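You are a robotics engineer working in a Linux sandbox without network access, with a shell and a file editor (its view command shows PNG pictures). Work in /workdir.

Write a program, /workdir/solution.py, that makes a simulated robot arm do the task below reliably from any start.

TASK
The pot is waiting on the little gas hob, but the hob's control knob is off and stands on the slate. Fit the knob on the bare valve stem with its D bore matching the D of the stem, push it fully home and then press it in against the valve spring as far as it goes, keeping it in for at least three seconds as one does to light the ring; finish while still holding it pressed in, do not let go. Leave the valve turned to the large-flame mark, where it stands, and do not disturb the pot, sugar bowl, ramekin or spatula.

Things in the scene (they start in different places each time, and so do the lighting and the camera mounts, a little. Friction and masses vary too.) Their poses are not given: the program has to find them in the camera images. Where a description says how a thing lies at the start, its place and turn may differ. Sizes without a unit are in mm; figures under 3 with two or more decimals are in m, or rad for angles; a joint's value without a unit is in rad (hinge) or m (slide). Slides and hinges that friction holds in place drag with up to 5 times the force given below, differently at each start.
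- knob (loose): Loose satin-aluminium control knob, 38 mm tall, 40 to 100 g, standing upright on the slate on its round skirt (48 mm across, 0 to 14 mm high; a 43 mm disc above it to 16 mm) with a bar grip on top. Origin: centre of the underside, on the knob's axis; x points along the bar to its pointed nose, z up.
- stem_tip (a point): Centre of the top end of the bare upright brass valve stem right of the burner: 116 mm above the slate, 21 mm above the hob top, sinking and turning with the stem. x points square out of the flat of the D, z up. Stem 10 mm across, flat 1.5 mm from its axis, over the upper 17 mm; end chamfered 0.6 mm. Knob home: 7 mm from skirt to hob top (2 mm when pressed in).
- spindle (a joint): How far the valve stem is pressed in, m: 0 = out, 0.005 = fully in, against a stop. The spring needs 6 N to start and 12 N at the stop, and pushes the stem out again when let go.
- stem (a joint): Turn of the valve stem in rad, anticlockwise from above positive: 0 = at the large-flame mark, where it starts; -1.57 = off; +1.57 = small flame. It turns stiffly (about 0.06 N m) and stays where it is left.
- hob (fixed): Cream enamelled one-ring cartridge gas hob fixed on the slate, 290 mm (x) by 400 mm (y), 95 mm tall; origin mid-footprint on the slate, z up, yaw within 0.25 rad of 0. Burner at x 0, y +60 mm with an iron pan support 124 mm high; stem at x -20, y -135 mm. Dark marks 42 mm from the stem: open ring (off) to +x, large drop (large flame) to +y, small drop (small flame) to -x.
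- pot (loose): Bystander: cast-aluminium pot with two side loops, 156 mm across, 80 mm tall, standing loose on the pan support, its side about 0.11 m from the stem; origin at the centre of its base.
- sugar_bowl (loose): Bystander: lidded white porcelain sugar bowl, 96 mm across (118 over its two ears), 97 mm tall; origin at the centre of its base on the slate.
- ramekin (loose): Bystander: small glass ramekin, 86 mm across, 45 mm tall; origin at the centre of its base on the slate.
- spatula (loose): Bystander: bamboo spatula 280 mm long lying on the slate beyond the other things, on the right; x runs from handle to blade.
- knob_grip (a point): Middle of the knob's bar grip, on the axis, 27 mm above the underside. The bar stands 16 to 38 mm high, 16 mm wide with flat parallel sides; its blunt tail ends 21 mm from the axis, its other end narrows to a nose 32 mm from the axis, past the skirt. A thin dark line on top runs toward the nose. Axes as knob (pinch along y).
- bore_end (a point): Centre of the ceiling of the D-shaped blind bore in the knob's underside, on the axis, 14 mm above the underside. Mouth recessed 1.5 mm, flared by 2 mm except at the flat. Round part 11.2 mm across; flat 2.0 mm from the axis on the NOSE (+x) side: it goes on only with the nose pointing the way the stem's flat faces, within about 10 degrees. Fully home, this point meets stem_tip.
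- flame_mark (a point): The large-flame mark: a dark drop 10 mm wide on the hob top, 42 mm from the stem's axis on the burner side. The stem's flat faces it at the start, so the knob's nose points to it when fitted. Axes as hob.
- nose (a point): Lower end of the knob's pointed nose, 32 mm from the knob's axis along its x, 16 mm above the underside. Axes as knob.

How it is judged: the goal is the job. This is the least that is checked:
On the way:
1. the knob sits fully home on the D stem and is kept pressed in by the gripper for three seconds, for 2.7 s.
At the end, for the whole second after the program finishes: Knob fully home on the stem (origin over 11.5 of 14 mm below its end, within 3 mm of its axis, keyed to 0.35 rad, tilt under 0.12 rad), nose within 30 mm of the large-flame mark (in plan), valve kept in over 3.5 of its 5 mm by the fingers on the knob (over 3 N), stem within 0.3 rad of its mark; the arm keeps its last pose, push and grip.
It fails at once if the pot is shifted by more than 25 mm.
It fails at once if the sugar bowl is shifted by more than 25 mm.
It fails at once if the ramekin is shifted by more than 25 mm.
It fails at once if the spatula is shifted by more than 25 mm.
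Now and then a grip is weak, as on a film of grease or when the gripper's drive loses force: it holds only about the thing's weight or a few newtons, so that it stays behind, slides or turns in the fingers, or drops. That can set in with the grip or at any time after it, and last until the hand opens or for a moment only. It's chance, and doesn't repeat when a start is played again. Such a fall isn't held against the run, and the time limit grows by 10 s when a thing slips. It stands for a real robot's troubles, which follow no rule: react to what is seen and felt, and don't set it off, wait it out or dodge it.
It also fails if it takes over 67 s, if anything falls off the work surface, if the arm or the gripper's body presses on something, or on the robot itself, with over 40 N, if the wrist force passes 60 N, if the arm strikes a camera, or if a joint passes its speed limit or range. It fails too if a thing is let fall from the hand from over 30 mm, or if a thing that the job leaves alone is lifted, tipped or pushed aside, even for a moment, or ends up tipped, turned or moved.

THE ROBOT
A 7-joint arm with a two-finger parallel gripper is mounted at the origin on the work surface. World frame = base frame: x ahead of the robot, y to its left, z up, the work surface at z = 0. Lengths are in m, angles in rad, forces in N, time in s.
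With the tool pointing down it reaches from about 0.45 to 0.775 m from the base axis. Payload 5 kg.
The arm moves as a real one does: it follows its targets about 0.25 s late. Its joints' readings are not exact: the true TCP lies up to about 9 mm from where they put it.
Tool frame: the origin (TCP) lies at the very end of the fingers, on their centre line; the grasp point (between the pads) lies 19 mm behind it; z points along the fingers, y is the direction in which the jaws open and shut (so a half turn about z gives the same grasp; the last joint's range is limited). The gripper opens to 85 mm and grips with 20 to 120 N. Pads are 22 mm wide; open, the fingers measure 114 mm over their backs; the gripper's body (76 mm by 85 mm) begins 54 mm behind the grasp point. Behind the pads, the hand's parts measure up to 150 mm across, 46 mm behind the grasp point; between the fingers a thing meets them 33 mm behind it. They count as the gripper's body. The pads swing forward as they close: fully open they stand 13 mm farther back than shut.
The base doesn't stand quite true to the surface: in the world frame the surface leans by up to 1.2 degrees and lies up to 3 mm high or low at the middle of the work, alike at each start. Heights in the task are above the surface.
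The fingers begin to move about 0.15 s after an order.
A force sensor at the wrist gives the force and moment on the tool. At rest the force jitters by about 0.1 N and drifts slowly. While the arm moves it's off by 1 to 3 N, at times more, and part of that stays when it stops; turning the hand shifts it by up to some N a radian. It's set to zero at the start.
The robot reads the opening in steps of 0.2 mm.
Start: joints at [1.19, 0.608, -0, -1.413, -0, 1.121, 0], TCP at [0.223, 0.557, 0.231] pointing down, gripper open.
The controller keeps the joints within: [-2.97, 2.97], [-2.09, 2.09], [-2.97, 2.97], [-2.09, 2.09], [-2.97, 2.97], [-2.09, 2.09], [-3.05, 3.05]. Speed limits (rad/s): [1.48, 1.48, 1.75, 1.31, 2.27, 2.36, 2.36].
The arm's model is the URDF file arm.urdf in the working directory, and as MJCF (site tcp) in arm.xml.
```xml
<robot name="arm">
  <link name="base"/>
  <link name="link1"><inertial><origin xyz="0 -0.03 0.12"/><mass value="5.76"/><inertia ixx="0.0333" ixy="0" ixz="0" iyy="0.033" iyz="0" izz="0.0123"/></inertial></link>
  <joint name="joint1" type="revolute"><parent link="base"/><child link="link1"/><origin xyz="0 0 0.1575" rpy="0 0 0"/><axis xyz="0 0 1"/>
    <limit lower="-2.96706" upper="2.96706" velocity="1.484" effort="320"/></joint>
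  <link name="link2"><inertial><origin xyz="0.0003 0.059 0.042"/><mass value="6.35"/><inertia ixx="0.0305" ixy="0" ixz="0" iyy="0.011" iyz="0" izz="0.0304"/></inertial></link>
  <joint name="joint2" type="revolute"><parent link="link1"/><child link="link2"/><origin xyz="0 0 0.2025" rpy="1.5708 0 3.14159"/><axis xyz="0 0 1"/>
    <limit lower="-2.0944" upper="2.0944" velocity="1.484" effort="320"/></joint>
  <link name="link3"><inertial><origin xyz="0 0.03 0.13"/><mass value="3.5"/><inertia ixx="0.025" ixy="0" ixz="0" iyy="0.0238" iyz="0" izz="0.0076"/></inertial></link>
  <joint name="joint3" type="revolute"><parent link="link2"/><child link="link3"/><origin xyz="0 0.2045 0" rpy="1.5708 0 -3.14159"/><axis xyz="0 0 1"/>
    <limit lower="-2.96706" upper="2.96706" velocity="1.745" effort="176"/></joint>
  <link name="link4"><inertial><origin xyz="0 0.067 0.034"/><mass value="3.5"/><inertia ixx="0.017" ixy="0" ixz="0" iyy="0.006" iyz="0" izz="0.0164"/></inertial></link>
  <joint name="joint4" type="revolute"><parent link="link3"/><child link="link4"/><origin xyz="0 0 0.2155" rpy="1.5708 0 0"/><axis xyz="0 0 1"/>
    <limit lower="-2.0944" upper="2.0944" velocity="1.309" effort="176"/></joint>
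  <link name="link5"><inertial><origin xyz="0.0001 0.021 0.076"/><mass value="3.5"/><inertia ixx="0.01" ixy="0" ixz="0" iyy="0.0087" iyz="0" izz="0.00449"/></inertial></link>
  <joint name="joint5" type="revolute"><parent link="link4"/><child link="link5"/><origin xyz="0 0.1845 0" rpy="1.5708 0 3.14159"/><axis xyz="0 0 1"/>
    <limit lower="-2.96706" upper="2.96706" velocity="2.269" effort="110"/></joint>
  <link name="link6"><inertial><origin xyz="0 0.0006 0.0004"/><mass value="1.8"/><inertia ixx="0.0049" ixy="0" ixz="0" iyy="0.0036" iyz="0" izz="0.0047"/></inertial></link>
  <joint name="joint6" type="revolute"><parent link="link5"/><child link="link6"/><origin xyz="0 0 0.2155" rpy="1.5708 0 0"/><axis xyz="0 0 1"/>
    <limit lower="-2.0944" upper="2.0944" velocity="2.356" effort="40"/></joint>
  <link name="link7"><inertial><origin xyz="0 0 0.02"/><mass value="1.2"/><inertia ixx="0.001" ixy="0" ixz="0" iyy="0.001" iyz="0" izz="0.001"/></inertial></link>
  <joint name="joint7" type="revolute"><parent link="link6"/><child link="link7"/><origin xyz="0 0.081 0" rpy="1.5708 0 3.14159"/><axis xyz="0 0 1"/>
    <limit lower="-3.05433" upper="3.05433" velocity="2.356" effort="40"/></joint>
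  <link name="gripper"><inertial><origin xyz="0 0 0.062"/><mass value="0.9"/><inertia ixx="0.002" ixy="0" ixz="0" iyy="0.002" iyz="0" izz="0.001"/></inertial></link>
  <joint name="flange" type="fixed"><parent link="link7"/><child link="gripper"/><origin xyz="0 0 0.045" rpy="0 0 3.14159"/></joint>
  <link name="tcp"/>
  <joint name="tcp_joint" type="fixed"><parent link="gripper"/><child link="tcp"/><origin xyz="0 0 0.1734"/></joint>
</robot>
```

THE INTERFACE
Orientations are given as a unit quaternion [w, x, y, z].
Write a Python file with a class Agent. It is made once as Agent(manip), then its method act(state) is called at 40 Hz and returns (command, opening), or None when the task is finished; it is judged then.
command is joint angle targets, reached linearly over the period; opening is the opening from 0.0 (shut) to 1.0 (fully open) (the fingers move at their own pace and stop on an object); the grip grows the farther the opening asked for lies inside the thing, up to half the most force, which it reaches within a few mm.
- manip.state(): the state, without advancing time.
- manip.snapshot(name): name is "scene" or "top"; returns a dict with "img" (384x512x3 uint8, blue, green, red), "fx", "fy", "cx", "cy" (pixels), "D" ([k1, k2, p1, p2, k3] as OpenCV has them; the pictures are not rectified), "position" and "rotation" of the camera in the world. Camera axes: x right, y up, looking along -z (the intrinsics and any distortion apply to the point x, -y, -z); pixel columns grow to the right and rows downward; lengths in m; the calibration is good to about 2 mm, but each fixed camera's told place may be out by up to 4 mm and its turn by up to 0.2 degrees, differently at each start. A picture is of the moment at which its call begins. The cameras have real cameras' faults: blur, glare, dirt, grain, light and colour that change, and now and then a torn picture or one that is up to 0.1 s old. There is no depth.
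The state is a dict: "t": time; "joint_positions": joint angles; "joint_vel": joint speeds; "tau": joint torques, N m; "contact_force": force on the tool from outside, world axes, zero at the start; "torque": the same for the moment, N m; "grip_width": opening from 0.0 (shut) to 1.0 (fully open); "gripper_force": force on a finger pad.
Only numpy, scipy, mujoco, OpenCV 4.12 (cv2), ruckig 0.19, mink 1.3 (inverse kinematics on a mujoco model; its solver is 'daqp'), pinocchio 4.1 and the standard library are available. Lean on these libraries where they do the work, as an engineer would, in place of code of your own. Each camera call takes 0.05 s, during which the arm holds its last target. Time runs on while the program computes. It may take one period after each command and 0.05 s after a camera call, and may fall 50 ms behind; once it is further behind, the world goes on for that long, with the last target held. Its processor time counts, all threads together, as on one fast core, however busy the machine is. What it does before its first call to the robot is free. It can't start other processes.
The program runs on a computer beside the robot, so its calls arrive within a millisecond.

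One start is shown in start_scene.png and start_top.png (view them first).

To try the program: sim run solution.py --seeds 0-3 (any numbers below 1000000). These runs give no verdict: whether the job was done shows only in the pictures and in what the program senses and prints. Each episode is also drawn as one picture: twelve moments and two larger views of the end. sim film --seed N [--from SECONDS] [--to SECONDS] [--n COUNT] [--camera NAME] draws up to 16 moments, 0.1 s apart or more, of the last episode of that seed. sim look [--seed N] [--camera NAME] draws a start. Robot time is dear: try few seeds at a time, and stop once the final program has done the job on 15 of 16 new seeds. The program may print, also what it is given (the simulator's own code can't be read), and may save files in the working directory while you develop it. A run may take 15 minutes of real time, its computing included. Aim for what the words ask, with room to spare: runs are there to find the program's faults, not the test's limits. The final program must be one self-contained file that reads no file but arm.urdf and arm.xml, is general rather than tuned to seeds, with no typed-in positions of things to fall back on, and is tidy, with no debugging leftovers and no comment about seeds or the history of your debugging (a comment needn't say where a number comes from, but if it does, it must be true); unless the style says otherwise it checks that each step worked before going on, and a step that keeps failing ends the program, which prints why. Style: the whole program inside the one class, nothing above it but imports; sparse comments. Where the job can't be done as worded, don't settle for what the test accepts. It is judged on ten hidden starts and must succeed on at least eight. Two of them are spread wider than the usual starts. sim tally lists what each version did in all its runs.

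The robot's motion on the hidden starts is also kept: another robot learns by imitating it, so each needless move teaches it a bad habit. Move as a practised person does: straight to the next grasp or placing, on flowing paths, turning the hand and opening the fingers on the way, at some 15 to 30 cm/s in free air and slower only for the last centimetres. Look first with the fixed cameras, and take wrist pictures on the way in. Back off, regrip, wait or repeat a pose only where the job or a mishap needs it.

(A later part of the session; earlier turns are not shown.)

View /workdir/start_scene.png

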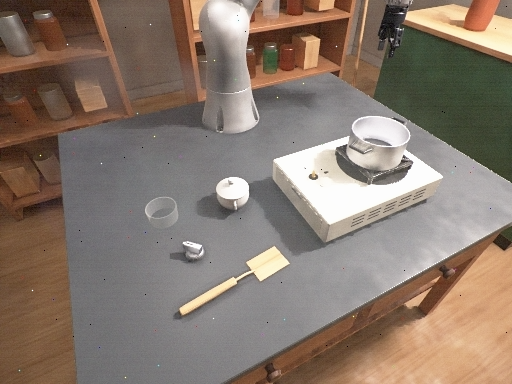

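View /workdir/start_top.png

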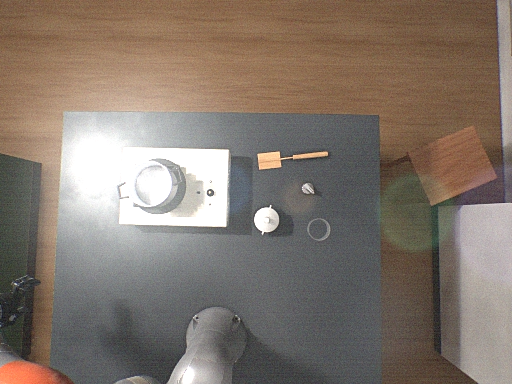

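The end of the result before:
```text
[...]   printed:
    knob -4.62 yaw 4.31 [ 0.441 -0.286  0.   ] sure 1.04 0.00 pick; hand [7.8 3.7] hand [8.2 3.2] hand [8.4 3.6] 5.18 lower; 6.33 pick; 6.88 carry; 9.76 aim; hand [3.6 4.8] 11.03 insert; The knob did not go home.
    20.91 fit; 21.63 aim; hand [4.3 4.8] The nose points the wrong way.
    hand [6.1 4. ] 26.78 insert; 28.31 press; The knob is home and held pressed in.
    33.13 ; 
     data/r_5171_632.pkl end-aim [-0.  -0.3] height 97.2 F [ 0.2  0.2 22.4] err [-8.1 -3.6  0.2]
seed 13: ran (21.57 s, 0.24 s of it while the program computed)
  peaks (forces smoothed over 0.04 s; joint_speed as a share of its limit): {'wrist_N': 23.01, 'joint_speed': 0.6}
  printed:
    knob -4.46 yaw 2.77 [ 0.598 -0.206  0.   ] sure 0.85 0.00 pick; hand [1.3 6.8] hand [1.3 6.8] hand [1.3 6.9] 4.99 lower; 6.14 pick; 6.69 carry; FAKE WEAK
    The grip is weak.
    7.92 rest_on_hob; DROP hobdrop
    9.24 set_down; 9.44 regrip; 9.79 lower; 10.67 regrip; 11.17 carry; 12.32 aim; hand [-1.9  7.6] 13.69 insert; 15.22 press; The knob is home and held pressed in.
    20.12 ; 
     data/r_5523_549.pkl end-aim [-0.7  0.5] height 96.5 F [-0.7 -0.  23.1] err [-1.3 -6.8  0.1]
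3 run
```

```bash
cd /workdir; sed -n 1,345p solution.py; awk 'length>130' solution.py | wc -l; wc -l solution.py
```

```bash
cd /workdir; sed -n '345,$p' solution.py
```

```text
import cv2
import mink
import mujoco
import numpy as np
import ruckig
from scipy.interpolate import BSpline
from scipy.optimize import minimize
from scipy.spatial.transform import Rotation


class Agent:
    """Fits the hob's knob on its valve stem and holds it pressed in. Works in the slate's frame."""

    DT = 0.025
    JOINT_SPEEDS = (1.48, 1.48, 1.75, 1.31, 2.27, 2.36, 2.36)
    SLATE_NORMAL, SLATE_POINT = (0.014, -0.008, 1.0), (0.5, -0.3, 0.0)  # calibration of the base's lean
    HOB_TOP, STEM_TIP, RECESS = 0.095, 0.116, 0.0015
    HOVER, HOME, PRESSED = 0.138, 0.102, 0.097  # heights of the knob's underside
    GRIP_HEIGHT = 0.02
    OPEN, ON_BAR = 0.45, 0.175
    SHADES = 22
    UP = np.array([0.0, 0.0, 1.0])

    class Failed(Exception):
        pass

    class Lost(Exception):
        pass

    def __init__(self, manip):
        self.manip = manip
        model = mujoco.MjModel.from_xml_path('arm.xml')
        self.ik, self.fk = mink.Configuration(model), mink.Configuration(model)
        self.tool = mink.FrameTask('tcp', 'site', position_cost=1.0, orientation_cost=0.5)
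        self.elbow = mink.PostureTask(model, cost=[0, 0, 0.05, 0, 0, 0, 0])
        self.elbow.set_target(np.zeros(7))
        speeds = {f'joint{i + 1}': 0.85 * v for i, v in enumerate(self.JOINT_SPEEDS)}
        self.limits = [mink.ConfigurationLimit(model), mink.VelocityLimit(model, speeds)]
        normal = np.array(self.SLATE_NORMAL) / np.linalg.norm(self.SLATE_NORMAL)
        self.slate = Rotation.align_vectors(normal, self.UP)[0].as_matrix()
        self.origin = self.SLATE_POINT - self.slate @ self.SLATE_POINT
        self.build_knob()
        self.holding, self.speed = False, 0.0
        self.job = self.run()

    def act(self, state):
        self.sense(state)
        try:
            return next(self.job, None)
        except self.Failed as why:
            print('Stopped:', why)
            return None

    # ---- the job

    def run(self):
        self.ik.update(self.joints)
        self.pos, self.yaw, self.opening = self.tcp.copy(), self.tcp_yaw, 1.0
        knob = self.survey()
        for _ in range(4):
            try:
                yield from self.regrip(self.HOME) if knob is None else self.pick(*knob)
                yield from self.fit()
                print('The knob is home and held pressed in.')
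                return
            except self.Lost as why:
                print(why)
                knob = yield from self.look_again()
        raise self.Failed('the knob keeps getting away')

    def survey(self):
        for _ in range(3):
            self.empty = self.look('top', 4), self.look('scene', 4)
            if self.find_hob(self.empty) and (knob := self.knob_on_slate(self.empty)):
                self.first_place = knob[0]
                return knob
        raise self.Failed('the valve stem and the upright knob are not both to be seen')

    def wrist_turns(self, knob, knob_yaw):
        """Hand yaws for the grasp and for the fitting that keep the last joint in range and turn it least."""
        now = self.azimuth(self.pos) - self.yaw
        options = []
        for half in np.arange(-4, 5) * np.pi:
            for whole in np.arange(-2, 3) * 2 * np.pi:
                grasp, fit = knob_yaw + half, self.nose_yaw + half + whole
                a, b = self.azimuth(knob) - grasp, self.azimuth(self.stem) - fit
                if max(abs(a), abs(b)) < 2.9:
                    options.append((0.6 * abs(a - now) + abs(b - a), grasp, fit))
        return min(options)[1:]

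    def pick(self, knob, seen, knob_yaw):
        grasp_yaw, self.fit_yaw = self.wrist_turns(knob, knob_yaw)
        self.opening, z = self.OPEN, knob[2]
        heights = 0.275, 0.285, 0.26, 0.2 + 0.4 * z, 0.12 + 0.8 * z, 0.08 + z
        path = [self.swing(knob, u, h) for u, h in zip((0.2, 0.5, 0.75, 1, 1, 1), heights)]
        yield from self.glide(path, 0.28, grasp_yaw, (0, 0.8), end_speed=0.05)
        target = seen - np.median([self.hand_offset(self.look('scene', 1), self.OPEN) for _ in range(3)], 0)
        # The scene camera fixes two directions; along its line of sight the first estimate stands.
        ray = seen - self.empty[1]['p']
        weighted = ray / np.array([0.006, 0.006, 0.0012]) ** 2
        target += ray * (weighted @ (knob - target)) / (weighted @ ray)
        self.error, self.tare = target - seen, self.force.copy()
        yield from self.lower([target + (self.GRIP_HEIGHT + h) * self.UP for h in (0.04, 0.02, 0)], 0.08, start_speed=0.04)
        yield from self.close(z)

    def lower(self, points, speed, start_speed=0.0):
        for command in self.glide(points, speed, start_speed=start_speed):
            if self.force[2] - self.tare[2] > 10:
                self.pos = self.tcp + 0.005 * self.UP
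                raise self.Lost('The fingers met something on the way down.')
            yield command

    def close(self, surface):
        """Grip the bar of the knob, which stands between the fingers at this height."""
        yield from self.settle(0.003)
        self.opening, self.tare = 0.0, self.force.copy()
        end = self.time + 0.8
        while self.pad_force < 50 and self.time < end:
            yield self.command()
        yield from self.wait(0.1)
        if not 0.12 < self.width < 0.24:
            raise self.Lost('The fingers missed the bar.')
        self.holding, self.slipped = True, False
        self.surface, self.held = surface, self.pos[2] - surface

    def fit(self):
        if self.surface == self.HOME and (yield from self.press()):
            return
        yield from self.carry()
        for attempt in range(4):
            yield from self.aim()
            if (yield from self.insert()) and (yield from self.press()):
                return
            print('The knob did not go home.')
            self.pos[:2] = self.tcp[:2]
            yield from self.glide([np.r_[self.pos[:2], self.held + self.HOVER]], 0.08)
            if self.slipped or attempt == 1:
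                yield from self.rest_on_hob()
                yield from self.carry()
        raise self.Failed('the knob will not go on the stem')

    def carry(self):
        """Take the knob to above the stem; if the grip weakens on the way, put it down and grip it afresh."""
        for _ in range(4):
            start, hover = self.pos.copy(), np.r_[(self.stem + self.error)[:2], self.held + self.HOVER]
            z, hump = hover[2], 0.05 * np.linalg.norm((hover - start)[:2])
            path = [np.r_[start[:2], (start[2] + z) / 2], np.r_[start[:2], z + 0.8 * hump],
                    np.r_[(start + hover)[:2] / 2, z + hump], hover + 0.4 * hump * self.UP, hover]
            for command in self.glide(path, 0.22, self.fit_yaw, (0.15, 0.95)):
                yield command
                if self.slipped:
                    break
            else:
                return
            print('The grip is weak.')
            if np.linalg.norm((self.pos - start)[:2]) < 0.005:
                self.pos[2] = min(self.pos[2], self.tcp[2] + 0.02)
                yield from self.glide([np.r_[start[:2], min(self.tcp[2], start[2] + 0.018)]], 0.15)
                yield from self.set_down(self.surface)
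            else:
                yield from self.rest_on_hob()
        raise self.Failed('the grip keeps failing')

    def rest_on_hob(self):
        place = (self.stem + self.error - 0.075 * self.rz(self.nose_yaw)[:, 1])[:2]
        z = self.held + self.HOVER
        path = [np.r_[0.9 * self.pos[:2] + 0.1 * place, max(z, self.pos[2]) + 0.01], np.r_[place, z + 0.01],
                np.r_[place, self.held + self.HOB_TOP + 0.018]]
        yield from self.glide(path, 0.2, self.fit_yaw, start_speed=self.speed)
        yield from self.set_down(self.HOB_TOP)

    def set_down(self, surface):
        """Feel for the surface, since the knob may have slid in the fingers, and grip it afresh there."""
        try:
            yield from self.settle(0.004)
            free, down = self.force[2], surface + self.held
            while self.tcp[2] > down + 0.002 and self.force[2] - free < 3:
                self.pos[2] = max(self.pos[2] - 0.01 * self.DT, down)
                yield self.command()
            self.pos[2] = self.tcp[2]
            yield from self.wait(0.1)
        except self.Lost:
            self.holding, self.opening = False, self.OPEN
            self.pos[2] = self.tcp[2] + 0.006
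        yield from self.regrip(surface)

    def regrip(self, surface):
        self.holding, self.opening = False, self.OPEN
        yield from self.wait(0.35)
        yield from self.lower([np.r_[self.pos[:2], surface + self.GRIP_HEIGHT + self.error[2]]], 0.04)
        yield from self.close(surface)

    def aim(self):
        for may_turn in (True, False):
            yield from self.settle(0.001)
            self.tare = self.force.copy()
            cam = self.look('scene', 4)
            knob, reversed_better = self.held_knob(cam, cam['tcp'][2] - self.held)
            if not may_turn or reversed_better < 0.01 + 0.12 * self.nose_surety:
                break
            print('The nose points the wrong way.')
            turn = np.pi * np.sign(self.azimuth(self.pos) - self.yaw)
            self.fit_yaw += turn
            for u in np.linspace(0, np.pi, 130):
                self.yaw = self.fit_yaw - turn * (1 + np.cos(u)) / 2
                yield self.command()
            yield from self.wait(0.5)
        # The mouth is not flared at the flat, so aim a little toward the flared side.
        target = self.stem + self.rz(self.nose_yaw)[:, 0] * 0.0008
        self.centre = (cam['tcp'] + target - knob)[:2]
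        z = self.held + self.STEM_TIP
        for command in self.glide([np.r_[self.centre, z + 0.012], np.r_[self.centre, z + 0.003]], 0.035, end_speed=0.012):
            if self.force[2] - self.tare[2] > 4.5:
                self.pos = self.tcp - 0.001 * self.UP
                return
            yield command

    def comply(self, down):
        """Move down at this speed while giving way to sideways forces."""
        push = (self.force - self.tare)[:2]
        side = np.linalg.norm(push)
        if side > 1.0:
            self.pos[:2] += push / side * min(0.0005 * (side - 1.0), 0.004) * self.DT
        self.pos[2] -= down * self.DT
        return self.command()

    def insert(self):
        """Lower the knob over the stem; while it rests on the stem's end, feel for the bore in a spiral."""
        blocked = wedged = angle = 0.0
        end = self.time + 15
        while self.time < end:
            force, height = self.force - self.tare, self.tcp[2] - self.held
            if height < self.PRESSED + 0.008:
                return True
            if force[2] < 4.0:
                if blocked:
                    self.pos[:2] = self.tcp[:2]
                blocked = wedged = 0.0
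                yield self.comply(0.011)
                continue
            if height > self.STEM_TIP + 0.0025:
                self.held += height - self.STEM_TIP + self.RECESS
                return False
            blocked += self.DT
            if blocked > 0.6 and np.linalg.norm(force[:2]) > 6:
                wedged += self.DT
                if wedged > 1.2:
                    # Caught on the stem too high up: the knob either slid down the fingers or is the wrong way round.
                    if not (self.slipped and self.collar_hidden()):
                        self.nose_surety = 0.0
                        return False
                    self.pos[:2] = self.tcp[:2]
                    yield from self.regrip(self.HOME)
                    return True
            elif blocked > 0.6:
                radius = 0.00045 * angle
                if radius > 0.009:
                    return False
                angle += 0.007 * self.DT / max(radius, 0.001)
                step = self.centre + radius * self.rz(angle)[:2, 0] - self.pos[:2]
                self.pos[:2] += step * min(1, 0.009 * self.DT / (np.linalg.norm(step) + 1e-9))
            yield self.comply(np.clip(0.001 * (7.5 - force[2]), -0.01, 0))
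        return False

    def press(self):
        """Push past the spring's 12 N onto the stop, check that the knob is home and keep it there."""
        since, end, checked = self.time, self.time + 14, False
        while self.time - since < 3.4:
            push, height = self.force[2] - self.tare[2], self.tcp[2] - self.held
            if push < 14:
                since, checked = self.time, False
            if self.time > end or height < self.PRESSED - 0.018:
                return False
            if not checked and self.time - since > 0.6:
                checked = (height < self.PRESSED + 0.003 and self.surface != self.HOME) or self.collar_hidden()
                if not checked:
                    return False
            yield self.comply(min(0.0004 * (18 - push), 0.007) if push < 17 else min(0.0002 * (24 - push), 0))
        return True

    def look_again(self):
        """Find the knob that got away, moving out of the top camera's way; None if it fell home on the stem."""
        fell, self.holding, self.opening = self.holding, False, self.OPEN
        if fell and np.linalg.norm((self.pos - self.stem - self.error)[:2]) < 0.025:
            self.pos = self.tcp + 0.003 * self.UP
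            yield from self.wait(0.4)
            if self.collar_hidden():
                return None
        side = 1 if self.pos[1] < self.empty[0]['p'][1] else -1
        for aside in [self.rz(turn) @ self.pos for turn in (0.55 * side, -0.55 * side)]:
            rise = np.r_[self.pos[:2], max(self.pos[2] + 0.02, 0.24)]
            yield from self.glide([rise, self.swing(aside, 0.4, 0.28), self.swing(aside, 1, 0.28)], 0.28, start_speed=self.speed / 2)
            yield from self.settle(0.01)
            cams = self.look('top', 4), self.look('scene', 4)
            if knob := self.knob_on_slate(cams) or self.knob_on_hob(cams):
                return knob
        raise self.Failed('the knob has fallen and does not stand upright within sight and reach')

    # ---- motion

    def sense(self, state):
        self.time, self.joints = state['t'], np.array(state['joint_positions'])
        self.width, self.pad_force = state['grip_width'], state['gripper_force']
        self.force = np.array(state['contact_force']) @ self.slate
        self.fk.update(self.joints)
        pose = self.fk.get_transform_frame_to_world('tcp', 'site')
        self.tcp = (pose.translation() - self.origin) @ self.slate
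        self.tcp_yaw = self.azimuth(pose.rotation().as_matrix()[:, 0] @ self.slate)

    def command(self):
        if self.holding and self.width < 0.09:
            raise self.Lost('The knob has slipped out of the fingers.')
        if self.holding and self.pad_force < 45:
            self.slipped = True
        turn = mink.SO3.from_matrix(self.slate @ self.rz(self.yaw) * [1, -1, -1])
        self.tool.set_target(mink.SE3.from_rotation_and_translation(turn, self.slate @ self.pos + self.origin))
        for _ in range(2):
            rates = mink.solve_ik(self.ik, [self.tool, self.elbow], self.DT / 2, 'daqp', 1e-6, limits=self.limits)
            self.ik.integrate_inplace(rates, self.DT / 2)
        return self.ik.q.copy(), self.opening

    def wait(self, seconds):
        for _ in range(round(seconds / self.DT)):
            yield self.command()

    def settle(self, tolerance):
        end = self.time + 1.0
        while np.linalg.norm(self.tcp - self.pos) > tolerance and self.time < end:
            yield self.command()

    def swing(self, goal, share, z):
        """A point part of the way round the base from the present target to goal."""
        angle = (1 - share) * self.azimuth(self.pos) + share * self.azimuth(goal)
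        radius = (1 - share) * np.hypot(*self.pos[:2]) + share * np.hypot(*goal[:2])
        return self.rz(angle) @ [radius, 0, z]

    def glide(self, points, speed, yaw=None, turning=(0, 1), start_speed=0.0, end_speed=0.0):
        """Follow the spline with these control points, turning the hand over the given share of it."""
        points = np.array([self.pos, *points])
        k = min(2, len(points) - 1)
        curve = BSpline(np.r_[[0] * k, np.linspace(0, 1, len(points) - k + 1), [1] * k], points, k)(np.linspace(0, 1, 400))
        arc = np.r_[0, np.cumsum(np.linalg.norm(np.diff(curve, axis=0), axis=1))] + 1e-9
        yaw0, turn = self.yaw, 0.0 if yaw is None else yaw - self.yaw
        speed = min(speed, 1.05 * arc[-1] * (turning[1] - turning[0]) / max(abs(turn), 1e-6))
        move, timing = ruckig.InputParameter(1), ruckig.Trajectory(1)
1
707 solution.py
```

```text
        move, timing = ruckig.InputParameter(1), ruckig.Trajectory(1)
        move.target_position = [arc[-1]]
        move.current_velocity, move.target_velocity = [min(start_speed, speed)], [min(end_speed, speed)]
        move.max_velocity, move.max_acceleration, move.max_jerk = [speed], [0.5], [3.0]
        ruckig.Ruckig(1).calculate(move, timing)
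        for t in np.arange(self.DT, timing.duration + self.DT, self.DT):
            (s,), (self.speed,), _ = timing.at_time(min(t, timing.duration))
            self.pos = np.array([np.interp(s, arc, c) for c in curve.T])
            u = np.interp(s / arc[-1], turning, (0, 1))
            self.yaw = yaw0 + turn * u * u * (3 - 2 * u)
            yield self.command()

    @staticmethod
    def azimuth(p):
        return np.arctan2(p[1], p[0])

    @staticmethod
    def rz(a):
        c, s = np.cos(a), np.sin(a)
        return np.array([[c, -s, 0], [s, c, 0], [0, 0, 1]])

    # ---- cameras

    def look(self, name, count):
        """A grey picture averaged over count frames, with the camera's and the hand's poses."""
        self.sense(self.manip.state())
        tcp, yaw = self.tcp, self.tcp_yaw
        shots = [self.manip.snapshot(name) for _ in range(count)]
        self.sense(self.manip.state())
        return dict(self.develop(shots), tcp=tcp if count == 1 else (tcp + 2 * self.tcp) / 3, yaw=yaw)

    def develop(self, shots):
        frames = [cv2.transform(s['img'].astype(np.float32), np.full((1, 3), 1 / 3)) for s in shots]
        img = sum(frames) / len(frames)
        if len(frames) > 2:
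            img = (sum(frames) - np.max(frames, 0) - np.min(frames, 0)) / (len(frames) - 2)
        ring = np.uint8([[1, 1, 1], [1, 0, 1], [1, 1, 1]])
        img = np.clip(img, cv2.erode(img, ring) - 10, cv2.dilate(img, ring) + 10)
        s = shots[0]
        turn = Rotation.from_quat(s['rotation'], scalar_first=True).as_matrix() * [1, -1, -1]
        return dict(img=img, R=self.slate.T @ turn, p=(s['position'] - self.origin) @ self.slate, D=s['D'],
                    f=np.array([s['fx'], s['fy']]), c=np.array([s['cx'], s['cy']]))

    def empty_like(self, cam, index):
        """The first picture from this camera, brought to the present exposure."""
        first = self.empty[index]['img']
        return first * np.median((cam['img'][::4, ::4] + 1) / (first[::4, ::4] + 1))

    @staticmethod
    def project(cam, points):
        q = (points - cam['p']) @ cam['R']
        x, y = q[..., 0] / q[..., 2], q[..., 1] / q[..., 2]
        k1, k2, p1, p2, k3 = cam['D']
        r = x * x + y * y
        g = 1 + r * (k1 + r * (k2 + r * k3))
        return np.stack([x * g + 2 * p1 * x * y + p2 * (r + 2 * x * x),
                         y * g + 2 * p2 * x * y + p1 * (r + 2 * y * y)], -1) * cam['f'] + cam['c']

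    def shifted(self, cam, point, pixels):
        """The point at the same height that is seen this many pixels away."""
        slope = (self.project(cam, point + 0.001 * np.eye(3)[:2]) - self.project(cam, point)).T / 0.001
        return point + np.r_[np.linalg.solve(slope, pixels), 0]

    def sample(self, cam, points):
        uv = self.project(cam, points).astype(np.float32)
        return cv2.remap(cam['img'], uv.reshape(-1, uv.shape[-2], 2), None, cv2.INTER_LINEAR,
                         borderMode=cv2.BORDER_REPLICATE).reshape(uv.shape[:-1])

    @staticmethod
    def patch(img, corner, size):
        return cv2.getRectSubPix(img, (size, size), tuple(corner + (size - 1) / 2))

    @staticmethod
    def detail(img):
        return img - cv2.GaussianBlur(img, (0, 0), 2)

    @staticmethod
    def plan(xs, ys, cell, z):
        x, y = np.meshgrid(np.arange(*xs, cell), np.arange(*ys, cell), indexing='ij')
        return np.stack([x, y, np.full_like(x, z)], -1)

    @staticmethod
    def peaks(score, count, apart):
        tops = np.argwhere((score == cv2.dilate(score, np.ones((apart, apart), np.uint8))) & (score > 0))
        return sorted(map(tuple, tops), key=lambda i: -score[i])[:count]

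    @staticmethod
    def spots(img, cell, inner, outer, rank):
        """How far a disc of radius inner stands above nearly all of the ring of radius outer round it."""
        n = int(inner / cell) + 1
        disc = (np.hypot(*np.mgrid[-n:n + 1, -n:n + 1]) * cell <= inner).astype(np.float32)
        smooth = cv2.GaussianBlur(img, (0, 0), 0.003 / cell)
        around = [np.roll(smooth, (round(outer / cell * np.cos(a)), round(outer / cell * np.sin(a))), (0, 1))
                  for a in np.arange(12) * np.pi / 6]
        return cv2.filter2D(img, -1, disc / disc.sum()) - np.sort(around, 0)[-rank]

    # ---- finding the hob

    def find_hob(self, cams):
        cell = 0.0025
        plan = self.plan((0.3, 0.82), (-0.3, 0.35), cell, self.HOB_TOP)
        dark = [np.maximum(self.spots(-np.log(self.sample(c, plan) + 15), cell, 0.012, 0.023, 3), 0) for c in cams]
        near = [cv2.dilate(m, np.ones((11, 11), np.uint8)) + 0.02 for m in dark]
        both = np.sqrt(dark[0] * near[1]) + np.sqrt(dark[1] * near[0])
        yaws = np.arange(-0.45, 0.451, 0.03)
        found = []
        for i in self.peaks(both, 5, 15):
            fit = sum(self.hob_edges(c, plan[i], yaws) for c in cams)
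            found.append((both[i] * (fit.max() - np.median(fit)), i, yaws[fit.argmax()]))
        if not found or max(found)[0] < 0.3:
            return False
        _, (i, j), yaw = max(found)
        box = np.s_[max(i - 6, 0):i + 7, max(j - 6, 0):j + 7]
        seen = [self.collar(c, plan[box].reshape(-1, 3)[m[box].argmax()]) for c, m in zip(cams, dark)]
        yaws = yaw + np.arange(-0.04, 0.041, 0.004)
        self.nose_yaw = yaws[sum(self.hob_edges(c, p, yaws) for c, p in zip(cams, seen)).argmax()] + np.pi / 2
        self.stem = seen[1]
        self.disparity = seen[1] - seen[0]
        return True

    def hob_edges(self, cam, stem, yaws):
        """Contrast along three edges of the hob top for each yaw, each edge free to shift a little."""
        s, d = np.meshgrid(np.linspace(0, 1, 24), np.arange(-8, 9) * 0.0015)
        edges = np.array([np.stack([x, y, 0 * s], -1) for x, y in (
            (0.26 * s - 0.11, -0.065 - d), (-0.125 - d, 0.3 * s - 0.05), (0.165 + d, 0.3 * s - 0.05))])
        g = np.log(self.sample(cam, np.array([edges @ self.rz(a).T + stem for a in yaws])) + 15)
        step = np.sqrt(np.maximum(g[:, :, :-3] - g[:, :, 3:], 0)).mean(-1)
        return (step.max(-1) ** 2).sum(-1)

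    def collar(self, cam, guess):
        """Centre of the dark collar round the stem, from the part of its rim that the stem does not hide."""
        out = np.array([self.rz(a)[:, 0] for a in np.arange(36) * np.pi / 18])
        sight = cam['p'] - guess
        if np.hypot(*sight[:2]) > 0.5 * sight[2]:
            out = out[out @ sight > -0.6 * np.hypot(*sight[:2])]
        radii = np.arange(0.007, 0.021, 0.00025)
        terms = np.c_[out[:, :2], np.ones(len(out))]
        centre = guess.copy()
        for _ in range(4):
            g = self.sample(cam, centre + out[:, None] * radii[:, None])
            dark = g < (g[:, :28].min(1) + np.median(g[:, -14:], 1))[:, None] / 2
            rim = radii[-1 - np.argmax(dark[:, ::-1], 1)]
            w = np.ones(len(out))
            for _ in range(5):
                x = np.linalg.lstsq(terms * w[:, None], rim * w, rcond=None)[0]
                w = 1 / np.hypot(1, (terms @ x - rim) / 0.0007)
            centre[:2] += x[:2]
        return centre

    def collar_hidden(self):
        """The skirt hides the collar's near rim from the scene camera only when the knob is well down the stem."""
        toward = self.azimuth(self.empty[1]['p'] - self.stem)
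        rim = self.stem + np.array([[r * self.rz(toward + a)[:, 0] for a in (-0.4, 0, 0.4)] for r in (0.0105, 0.012, 0.04)])
        before, now = (self.sample(c, rim).mean(1) for c in (self.empty[1], self.look('scene', 3)))
        return now[:2].min() - before[:2].min() > 0.2 * (before[2] - before[:2].min())

    # ---- models of the knob and the hand

    def build_knob(self):
        """The knob's faces in drawing order, each with its outward normal and the number of its shade."""
        def ring(r, z, a):
            return np.stack([r * np.cos(a), r * np.sin(a), np.full_like(a, z)], -1)
        faces = []
        for k in range(24):
            a = np.array([k, k + 1]) * np.pi / 12
            faces.append((np.r_[ring(24, 0, a), ring(24, 13, a[::-1])], ring(1, 0, a).sum(0), 1 + k // 3))
        for k in range(8):
            a = (k + np.linspace(0, 1, 4)) * np.pi / 4
            faces.append((np.r_[ring(24, 13, a), ring(20, 15, a[::-1])], self.UP, 9 + k // 2))
        for k in range(2):
            faces.append((ring(21, 16, (k + np.linspace(0, 1, 13)) * np.pi), self.UP, 13 + k))
        bar = np.array([(-21, -8), (19, -8), (32, 0), (19, 8), (-21, 8)])
        for k, (a, b) in enumerate(zip(bar, np.roll(bar, -1, 0))):
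            faces.append(([[*a, 16], [*b, 16], [*b, 37], [*a, 37]], [b[1] - a[1], a[0] - b[0], 0], 15 + k))
        faces.append((np.c_[bar, np.full(5, 37.5)], self.UP, 20))
        faces.append(([(3, -1.2, 38), (23, -1.2, 38), (23, 1.2, 38), (3, 1.2, 38)], self.UP, 21))
        corners, normals, self.shades = zip(*faces)
        self.corners, self.normals = np.concatenate(corners) / 1000, np.array(normals)
        self.ends = np.cumsum([0] + [len(c) for c in corners])

    @staticmethod
    def hand_parts(opening):
        """Convex pieces of the dark part of the gripper; outlines are in mm, across the jaws and up the fingers."""
        a = 0.8 * opening - 0.1
        tip = np.array([5.7 + 57.5 * np.sin(a), 57.2 - 57.5 * np.cos(a)])
        knuckle = np.array([30.6 + 31.7 * np.cos(0.58 - a), 107.7 - 31.7 * np.sin(0.58 - a)])
        links = [(11, tip + [(0, 0), (10, 0), (10, 38), (0, 38)]),
                 (4, tip + [(7, 19), (11, 23), (26, 52), (20, 59), (2, 51)]),
                 (13, [*tip + [(16, 45), (29, 43)], *knuckle + [(7, -3), (-3, 4)]]),
                 (15, [*tip + [(3, 40), (12, 41)], (20, 103), (3, 96)]),
                 (6, [*knuckle + [(0, -15), (2, 1)], (30, 114), (30, 102)]),
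                 (12, [(0, 79), (26, 79), (41, 108), (0, 118)])]
        parts = [[(x, side * y, z) for x in (-half, half) for y, z in outline] for half, outline in links for side in (-1, 1)]
        parts.append([(35.5 * np.cos(u), 35.5 * np.sin(u), z) for u in np.arange(16) * np.pi / 8 for z in (121, 170)])
        return [(np.array(p) + (0, 0, 4)) / 1000 for p in parts]

    def canvas_points(self, cam, points, corner):
        """Fixed-point coordinates on a canvas of four times the picture's resolution."""
        return np.round(((self.project(cam, points) - corner + 0.5) * 4 - 0.5) * 16).astype(np.int32)

    def draw_hand(self, cam, tcp, opening, corner, size):
        canvas = np.zeros((4 * size, 4 * size), np.uint8)
        for part in self.hand_parts(opening):
            hull = cv2.convexHull(self.canvas_points(cam, part @ self.rz(cam['yaw']).T + tcp, corner))
            cv2.fillConvexPoly(canvas, hull, 1, cv2.LINE_8, 4)
        return canvas.astype(np.float32)

    def knob_cover(self, cam, pos, R, corner, size):
        """For each pixel, the share that shows each shade of the knob; shade 0 is the background."""
        canvas = np.zeros((4 * size, 4 * size), np.uint8)
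        uv = self.canvas_points(cam, self.corners @ R.T + pos, corner)
        for k in np.flatnonzero(self.normals @ (R.T @ (cam['p'] - pos)) > 0):
            cv2.fillPoly(canvas, [uv[self.ends[k]:self.ends[k + 1]]], self.shades[k], cv2.LINE_8, 4)
        cell = np.arange(4 * size) // 4
        index = (cell[:, None] * size + cell) * self.SHADES + canvas
        cover = np.bincount(index.ravel(), minlength=size * size * self.SHADES).astype(np.float32) / 16
        return cv2.GaussianBlur(cover.reshape(size, size, -1), (3, 3), 0.5).reshape(-1, self.SHADES)

    def knob_window(self, cam, pos):
        centre = pos + 0.018 * self.UP
        half = int(0.04 * cam['f'][0] / np.linalg.norm(centre - cam['p'])) + 2
        return np.round(self.project(cam, centre)).astype(int) - half, 2 * half + 1

    @staticmethod
    def polish(cost, n, evaluations):
        return minimize(cost, np.zeros(n), method='Nelder-Mead', options=dict(
            initial_simplex=np.r_[np.zeros((1, n)), np.eye(n)], maxfev=evaluations, xatol=0.1, fatol=0.005))

    # ---- finding the knob and the hand

    def knob_misfit(self, cam, pos, yaw, window, reach=0):
        """Share of the window's variance that a knob of any shading leaves unexplained, for each pixel shift."""
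        corner, size = window
        u, v = (np.mgrid[:size, :size].reshape(2, -1) - size // 2) / (size / 2)
        inside = np.hypot(u, v) < 1
        cover = self.knob_cover(cam, pos, self.rz(yaw), corner, size)
        cover = np.c_[cover, cover[:, :1] * np.c_[u, v]].astype(np.float32)
        g = self.patch(cam['img'], corner - reach, size + 2 * reach)
        if self.on_hob(pos, 0):
            cover, g = self.detail(cover.reshape(size, size, -1)).reshape(cover.shape), self.detail(g)
        else:
            g = g - np.median(np.r_[g[0], g[-1], g[:, 0], g[:, -1]])
            g = np.maximum(g, 0.3 * g)
        cover, g = cover[inside], np.arcsinh(g / (0.4 * np.percentile(g, 95) + 2))
        g = np.lib.stride_tricks.sliding_window_view(g, (size, size)).reshape(-1, size * size)[:, inside]
        g = g - g.mean(1, keepdims=True)
        b = g @ cover
        explained = (b * np.linalg.solve(cover.T @ cover + 0.05 * np.eye(b.shape[1]), b.T).T).sum(1)
        return (1 - explained / ((g * g).sum(1) + 1e-6)).reshape(2 * reach + 1, -1)

    def without_big_things(self, cam, pos):
        """The picture with bright things wider than the knob painted over in the background's grey near pos."""
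        corner, size = self.knob_window(cam, pos)
        level = np.percentile(self.patch(cam['img'], corner - 4, size + 8), 40)
        disc = cv2.getStructuringElement(cv2.MORPH_ELLIPSE, (size * 3 // 4 | 1,) * 2)
        big = cv2.morphologyEx((cam['img'] > 1.35 * level + 5).astype(np.uint8), cv2.MORPH_OPEN, disc)
        return dict(cam, img=np.where(cv2.dilate(big, np.ones((5, 5), np.uint8)), np.float32(level), cam['img']))

    def fit_knob(self, cams, guess):
        """An upright knob near guess: misfit, yaw, place in each camera, and how much worse it fits reversed."""
        if not self.on_hob(guess, 0):
            cams = cams[0], self.without_big_things(cams[1], guess + self.disparity)
        yaws = np.arange(24) * np.pi / 12
        cost, at = np.zeros((2, 24)), np.zeros((2, 24, 3))
        for c, (cam, start, reach) in enumerate(zip(cams, (guess, guess + self.disparity), (2, 3))):
            window = self.knob_window(cam, start)
            doubt = 1 + 0.025 * (np.mgrid[-reach:reach + 1, -reach:reach + 1] ** 2).sum(0)
            for k, yaw in enumerate(yaws):
                misfit = self.knob_misfit(cam, start, yaw, window, reach) * doubt
                v, u = np.unravel_index(misfit.argmin(), misfit.shape)
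                cost[c, k], at[c, k] = misfit.min(), self.shifted(cam, start, (u - reach, v - reach))
        total = np.log(cost).sum(0)
        best = total.argmin()
        reverse = (best + np.arange(11, 14)) % 24
        windows = [self.knob_window(cam, p) for cam, p in zip(cams, at[:, best])]
        fits = []
        for k in (best, reverse[total[reverse].argmin()]):
            def pose(x):
                return yaws[k] + 0.12 * x[0], at[:, k] + 0.002 * np.c_[x[1:].reshape(2, 2), [0, 0]]

            def misfit(x):
                yaw, places = pose(x)
                return sum(np.log(self.knob_misfit(cam, p, yaw, w).item()) for cam, p, w in zip(cams, places, windows))
            result = self.polish(misfit, 5, 80)
            fits.append((result.fun, *pose(result.x)))
        return *min(fits, key=lambda f: f[0]), abs(fits[0][0] - fits[1][0])

    def on_hob(self, points, margin):
        x, y, _ = np.moveaxis((points - self.stem) @ self.rz(self.nose_yaw - np.pi / 2), -1, 0)
        return (abs(x - 0.02) < 0.145 + margin) & (abs(y - 0.135) < 0.2 + margin)

    def knob_among(self, cams, plan, score, limit):
        """The knob's place, the place where the scene camera sees it, and its yaw; None if no likely spot fits."""
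        score = score * (abs(np.hypot(plan[..., 0], plan[..., 1]) - 0.6) < 0.18)
        spots = self.peaks(score, 4, 13)
        fits = [self.fit_knob(cams, plan[i] - 0.02 * self.UP) for i in spots if score[i] > 0.6 * score[spots[0]]]
        if not fits or min(f[0] for f in fits) > limit:
            return None
        _, yaw, (top, scene), self.nose_surety = min(fits, key=lambda f: f[0])
        seen = top + self.disparity
        seen += 0.5 * np.clip(scene - seen, -0.004, 0.004)
        return 0.65 * top + 0.35 * seen, seen, yaw

    def knob_on_slate(self, cams):
        """After the first look, only where the knob stood then or the slate has grown brighter."""
        plan = self.plan((0.15, 0.8), (-0.65, 0.3), 0.003, 0.02)
        now = np.log(self.sample(cams[0], plan) + 15)
        score = self.spots(now, 0.003, 0.02, 0.036, 2) * ~self.on_hob(plan, 0.015)
        if cams is self.empty:
            return self.knob_among(cams, plan, score, -2.6)
        before = np.log(self.sample(dict(cams[0], img=self.empty_like(cams[0], 0)), plan) + 15)
        new = cv2.GaussianBlur(now - before, (0, 0), 3) > 0.15
        return self.knob_among(cams, plan, score * (new | (np.linalg.norm(plan - self.first_place, axis=-1) < 0.045)), -2.9)

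    def knob_on_hob(self, cams):
        """On the white top the knob shows only as fine detail that is new in both pictures."""
        plan = self.plan((0.15, 0.8), (-0.3, 0.3), 0.003, self.HOB_TOP + 0.02)
        cams = [dict(cam, img=cam['img'] - self.empty_like(cam, i)) for i, cam in enumerate(cams)]
        top, scene = (self.sample(dict(cam, img=cv2.GaussianBlur(np.minimum(abs(self.detail(cam['img'])), 15), (0, 0), 4)), p)
                      for cam, p in zip(cams, (plan, plan + self.disparity)))
        return self.knob_among(cams, plan, top * scene * self.on_hob(plan, -0.015), -0.7)

    def hand_offset(self, cam, opening):
        """Where the camera sees the hand, less where the joints put it (at the same height)."""
        half, reach = 45, 10
        size, tcp = 2 * half + 1, cam['tcp']
        middle = tcp + 0.05 * self.UP
        corner = np.round(self.project(cam, middle)).astype(int) - half
        before, now = (cv2.GaussianBlur(self.patch(img, corner - reach, size + 2 * reach), (0, 0), 0.6) + 5
                       for img in (self.empty_like(cam, 1), cam['img']))
        change = abs(np.log(now / before))
        change = np.minimum(change / (np.percentile(change, 85) + 1e-6), 1).astype(np.float32)
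        shape = cv2.resize(self.draw_hand(cam, tcp, opening, corner, size), (size, size), interpolation=cv2.INTER_AREA)
        outline = cv2.GaussianBlur(shape, (0, 0), 0.6) - cv2.GaussianBlur(shape, (0, 0), 2.0)
        outline[:max(int(self.project(cam, tcp + 0.135 * self.UP)[1] - corner[1]), 0)] = 0
        match = cv2.resize(cv2.matchTemplate(change, outline, cv2.TM_CCORR), None, fx=7, fy=7, interpolation=cv2.INTER_CUBIC)
        return self.shifted(cam, middle, (np.array(cv2.minMaxLoc(match)[3]) - 3) / 7 - reach) - middle

    def held_knob(self, cam, height):
        """Where the scene camera sees the held knob, given its underside's height, and how much better it fits reversed."""
        tcp = cam['tcp'] + self.hand_offset(cam, self.ON_BAR)
        guess = np.r_[tcp[:2], height]
        corner, size = self.knob_window(cam, guess)
        corner, size = corner - 3, size + 6
        hand = cv2.dilate(self.draw_hand(cam, tcp, self.ON_BAR, corner, size), np.ones((5, 5), np.uint8))
        free = (cv2.resize(hand, (size, size), interpolation=cv2.INTER_AREA) < 0.1).astype(np.float32)[..., None]
        weight = cv2.GaussianBlur(free, (0, 0), 2)[..., None] + 1e-6
        now, behind = (self.patch(img, corner, size).ravel() for img in (cam['img'], self.empty_like(cam, 1)))
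        now, behind = (g / np.percentile(behind, 75) for g in (now, behind))

        def misfit(pixels, yaw=self.nose_yaw):
            cover = self.knob_cover(cam, self.shifted(cam, guess, pixels), self.rz(yaw), corner, size)
            rest = now - cover[:, 0] * behind - 0.75 * (1 - cover[:, 0])
            layers = np.c_[cover[:, 1:], rest].astype(np.float32).reshape(size, size, -1)
            # Only fine detail is compared, so that the hand's shadows count for little.
            detail = (layers - cv2.GaussianBlur(layers * free, (0, 0), 2) / weight)[free[..., 0] > 0]
            A, b = detail[:, :-1], detail[:, -1]
            left = A @ np.linalg.solve(A.T @ A + np.eye(A.shape[1]), A.T @ b) - b
            return np.log(np.hypot(left, 0.02).mean()) + 0.002 * pixels @ pixels
        coarse = min((np.array([u, v]) for u in np.arange(-4.5, 5, 1.5) for v in np.arange(-3, 6.1, 1.5)), key=misfit)
        best = self.polish(lambda x: misfit(coarse + 0.6 * x), 2, 30)
        pixels = coarse + 0.6 * best.x
        return self.shifted(cam, guess, pixels), best.fun - misfit(pixels, self.nose_yaw + np.pi)
```

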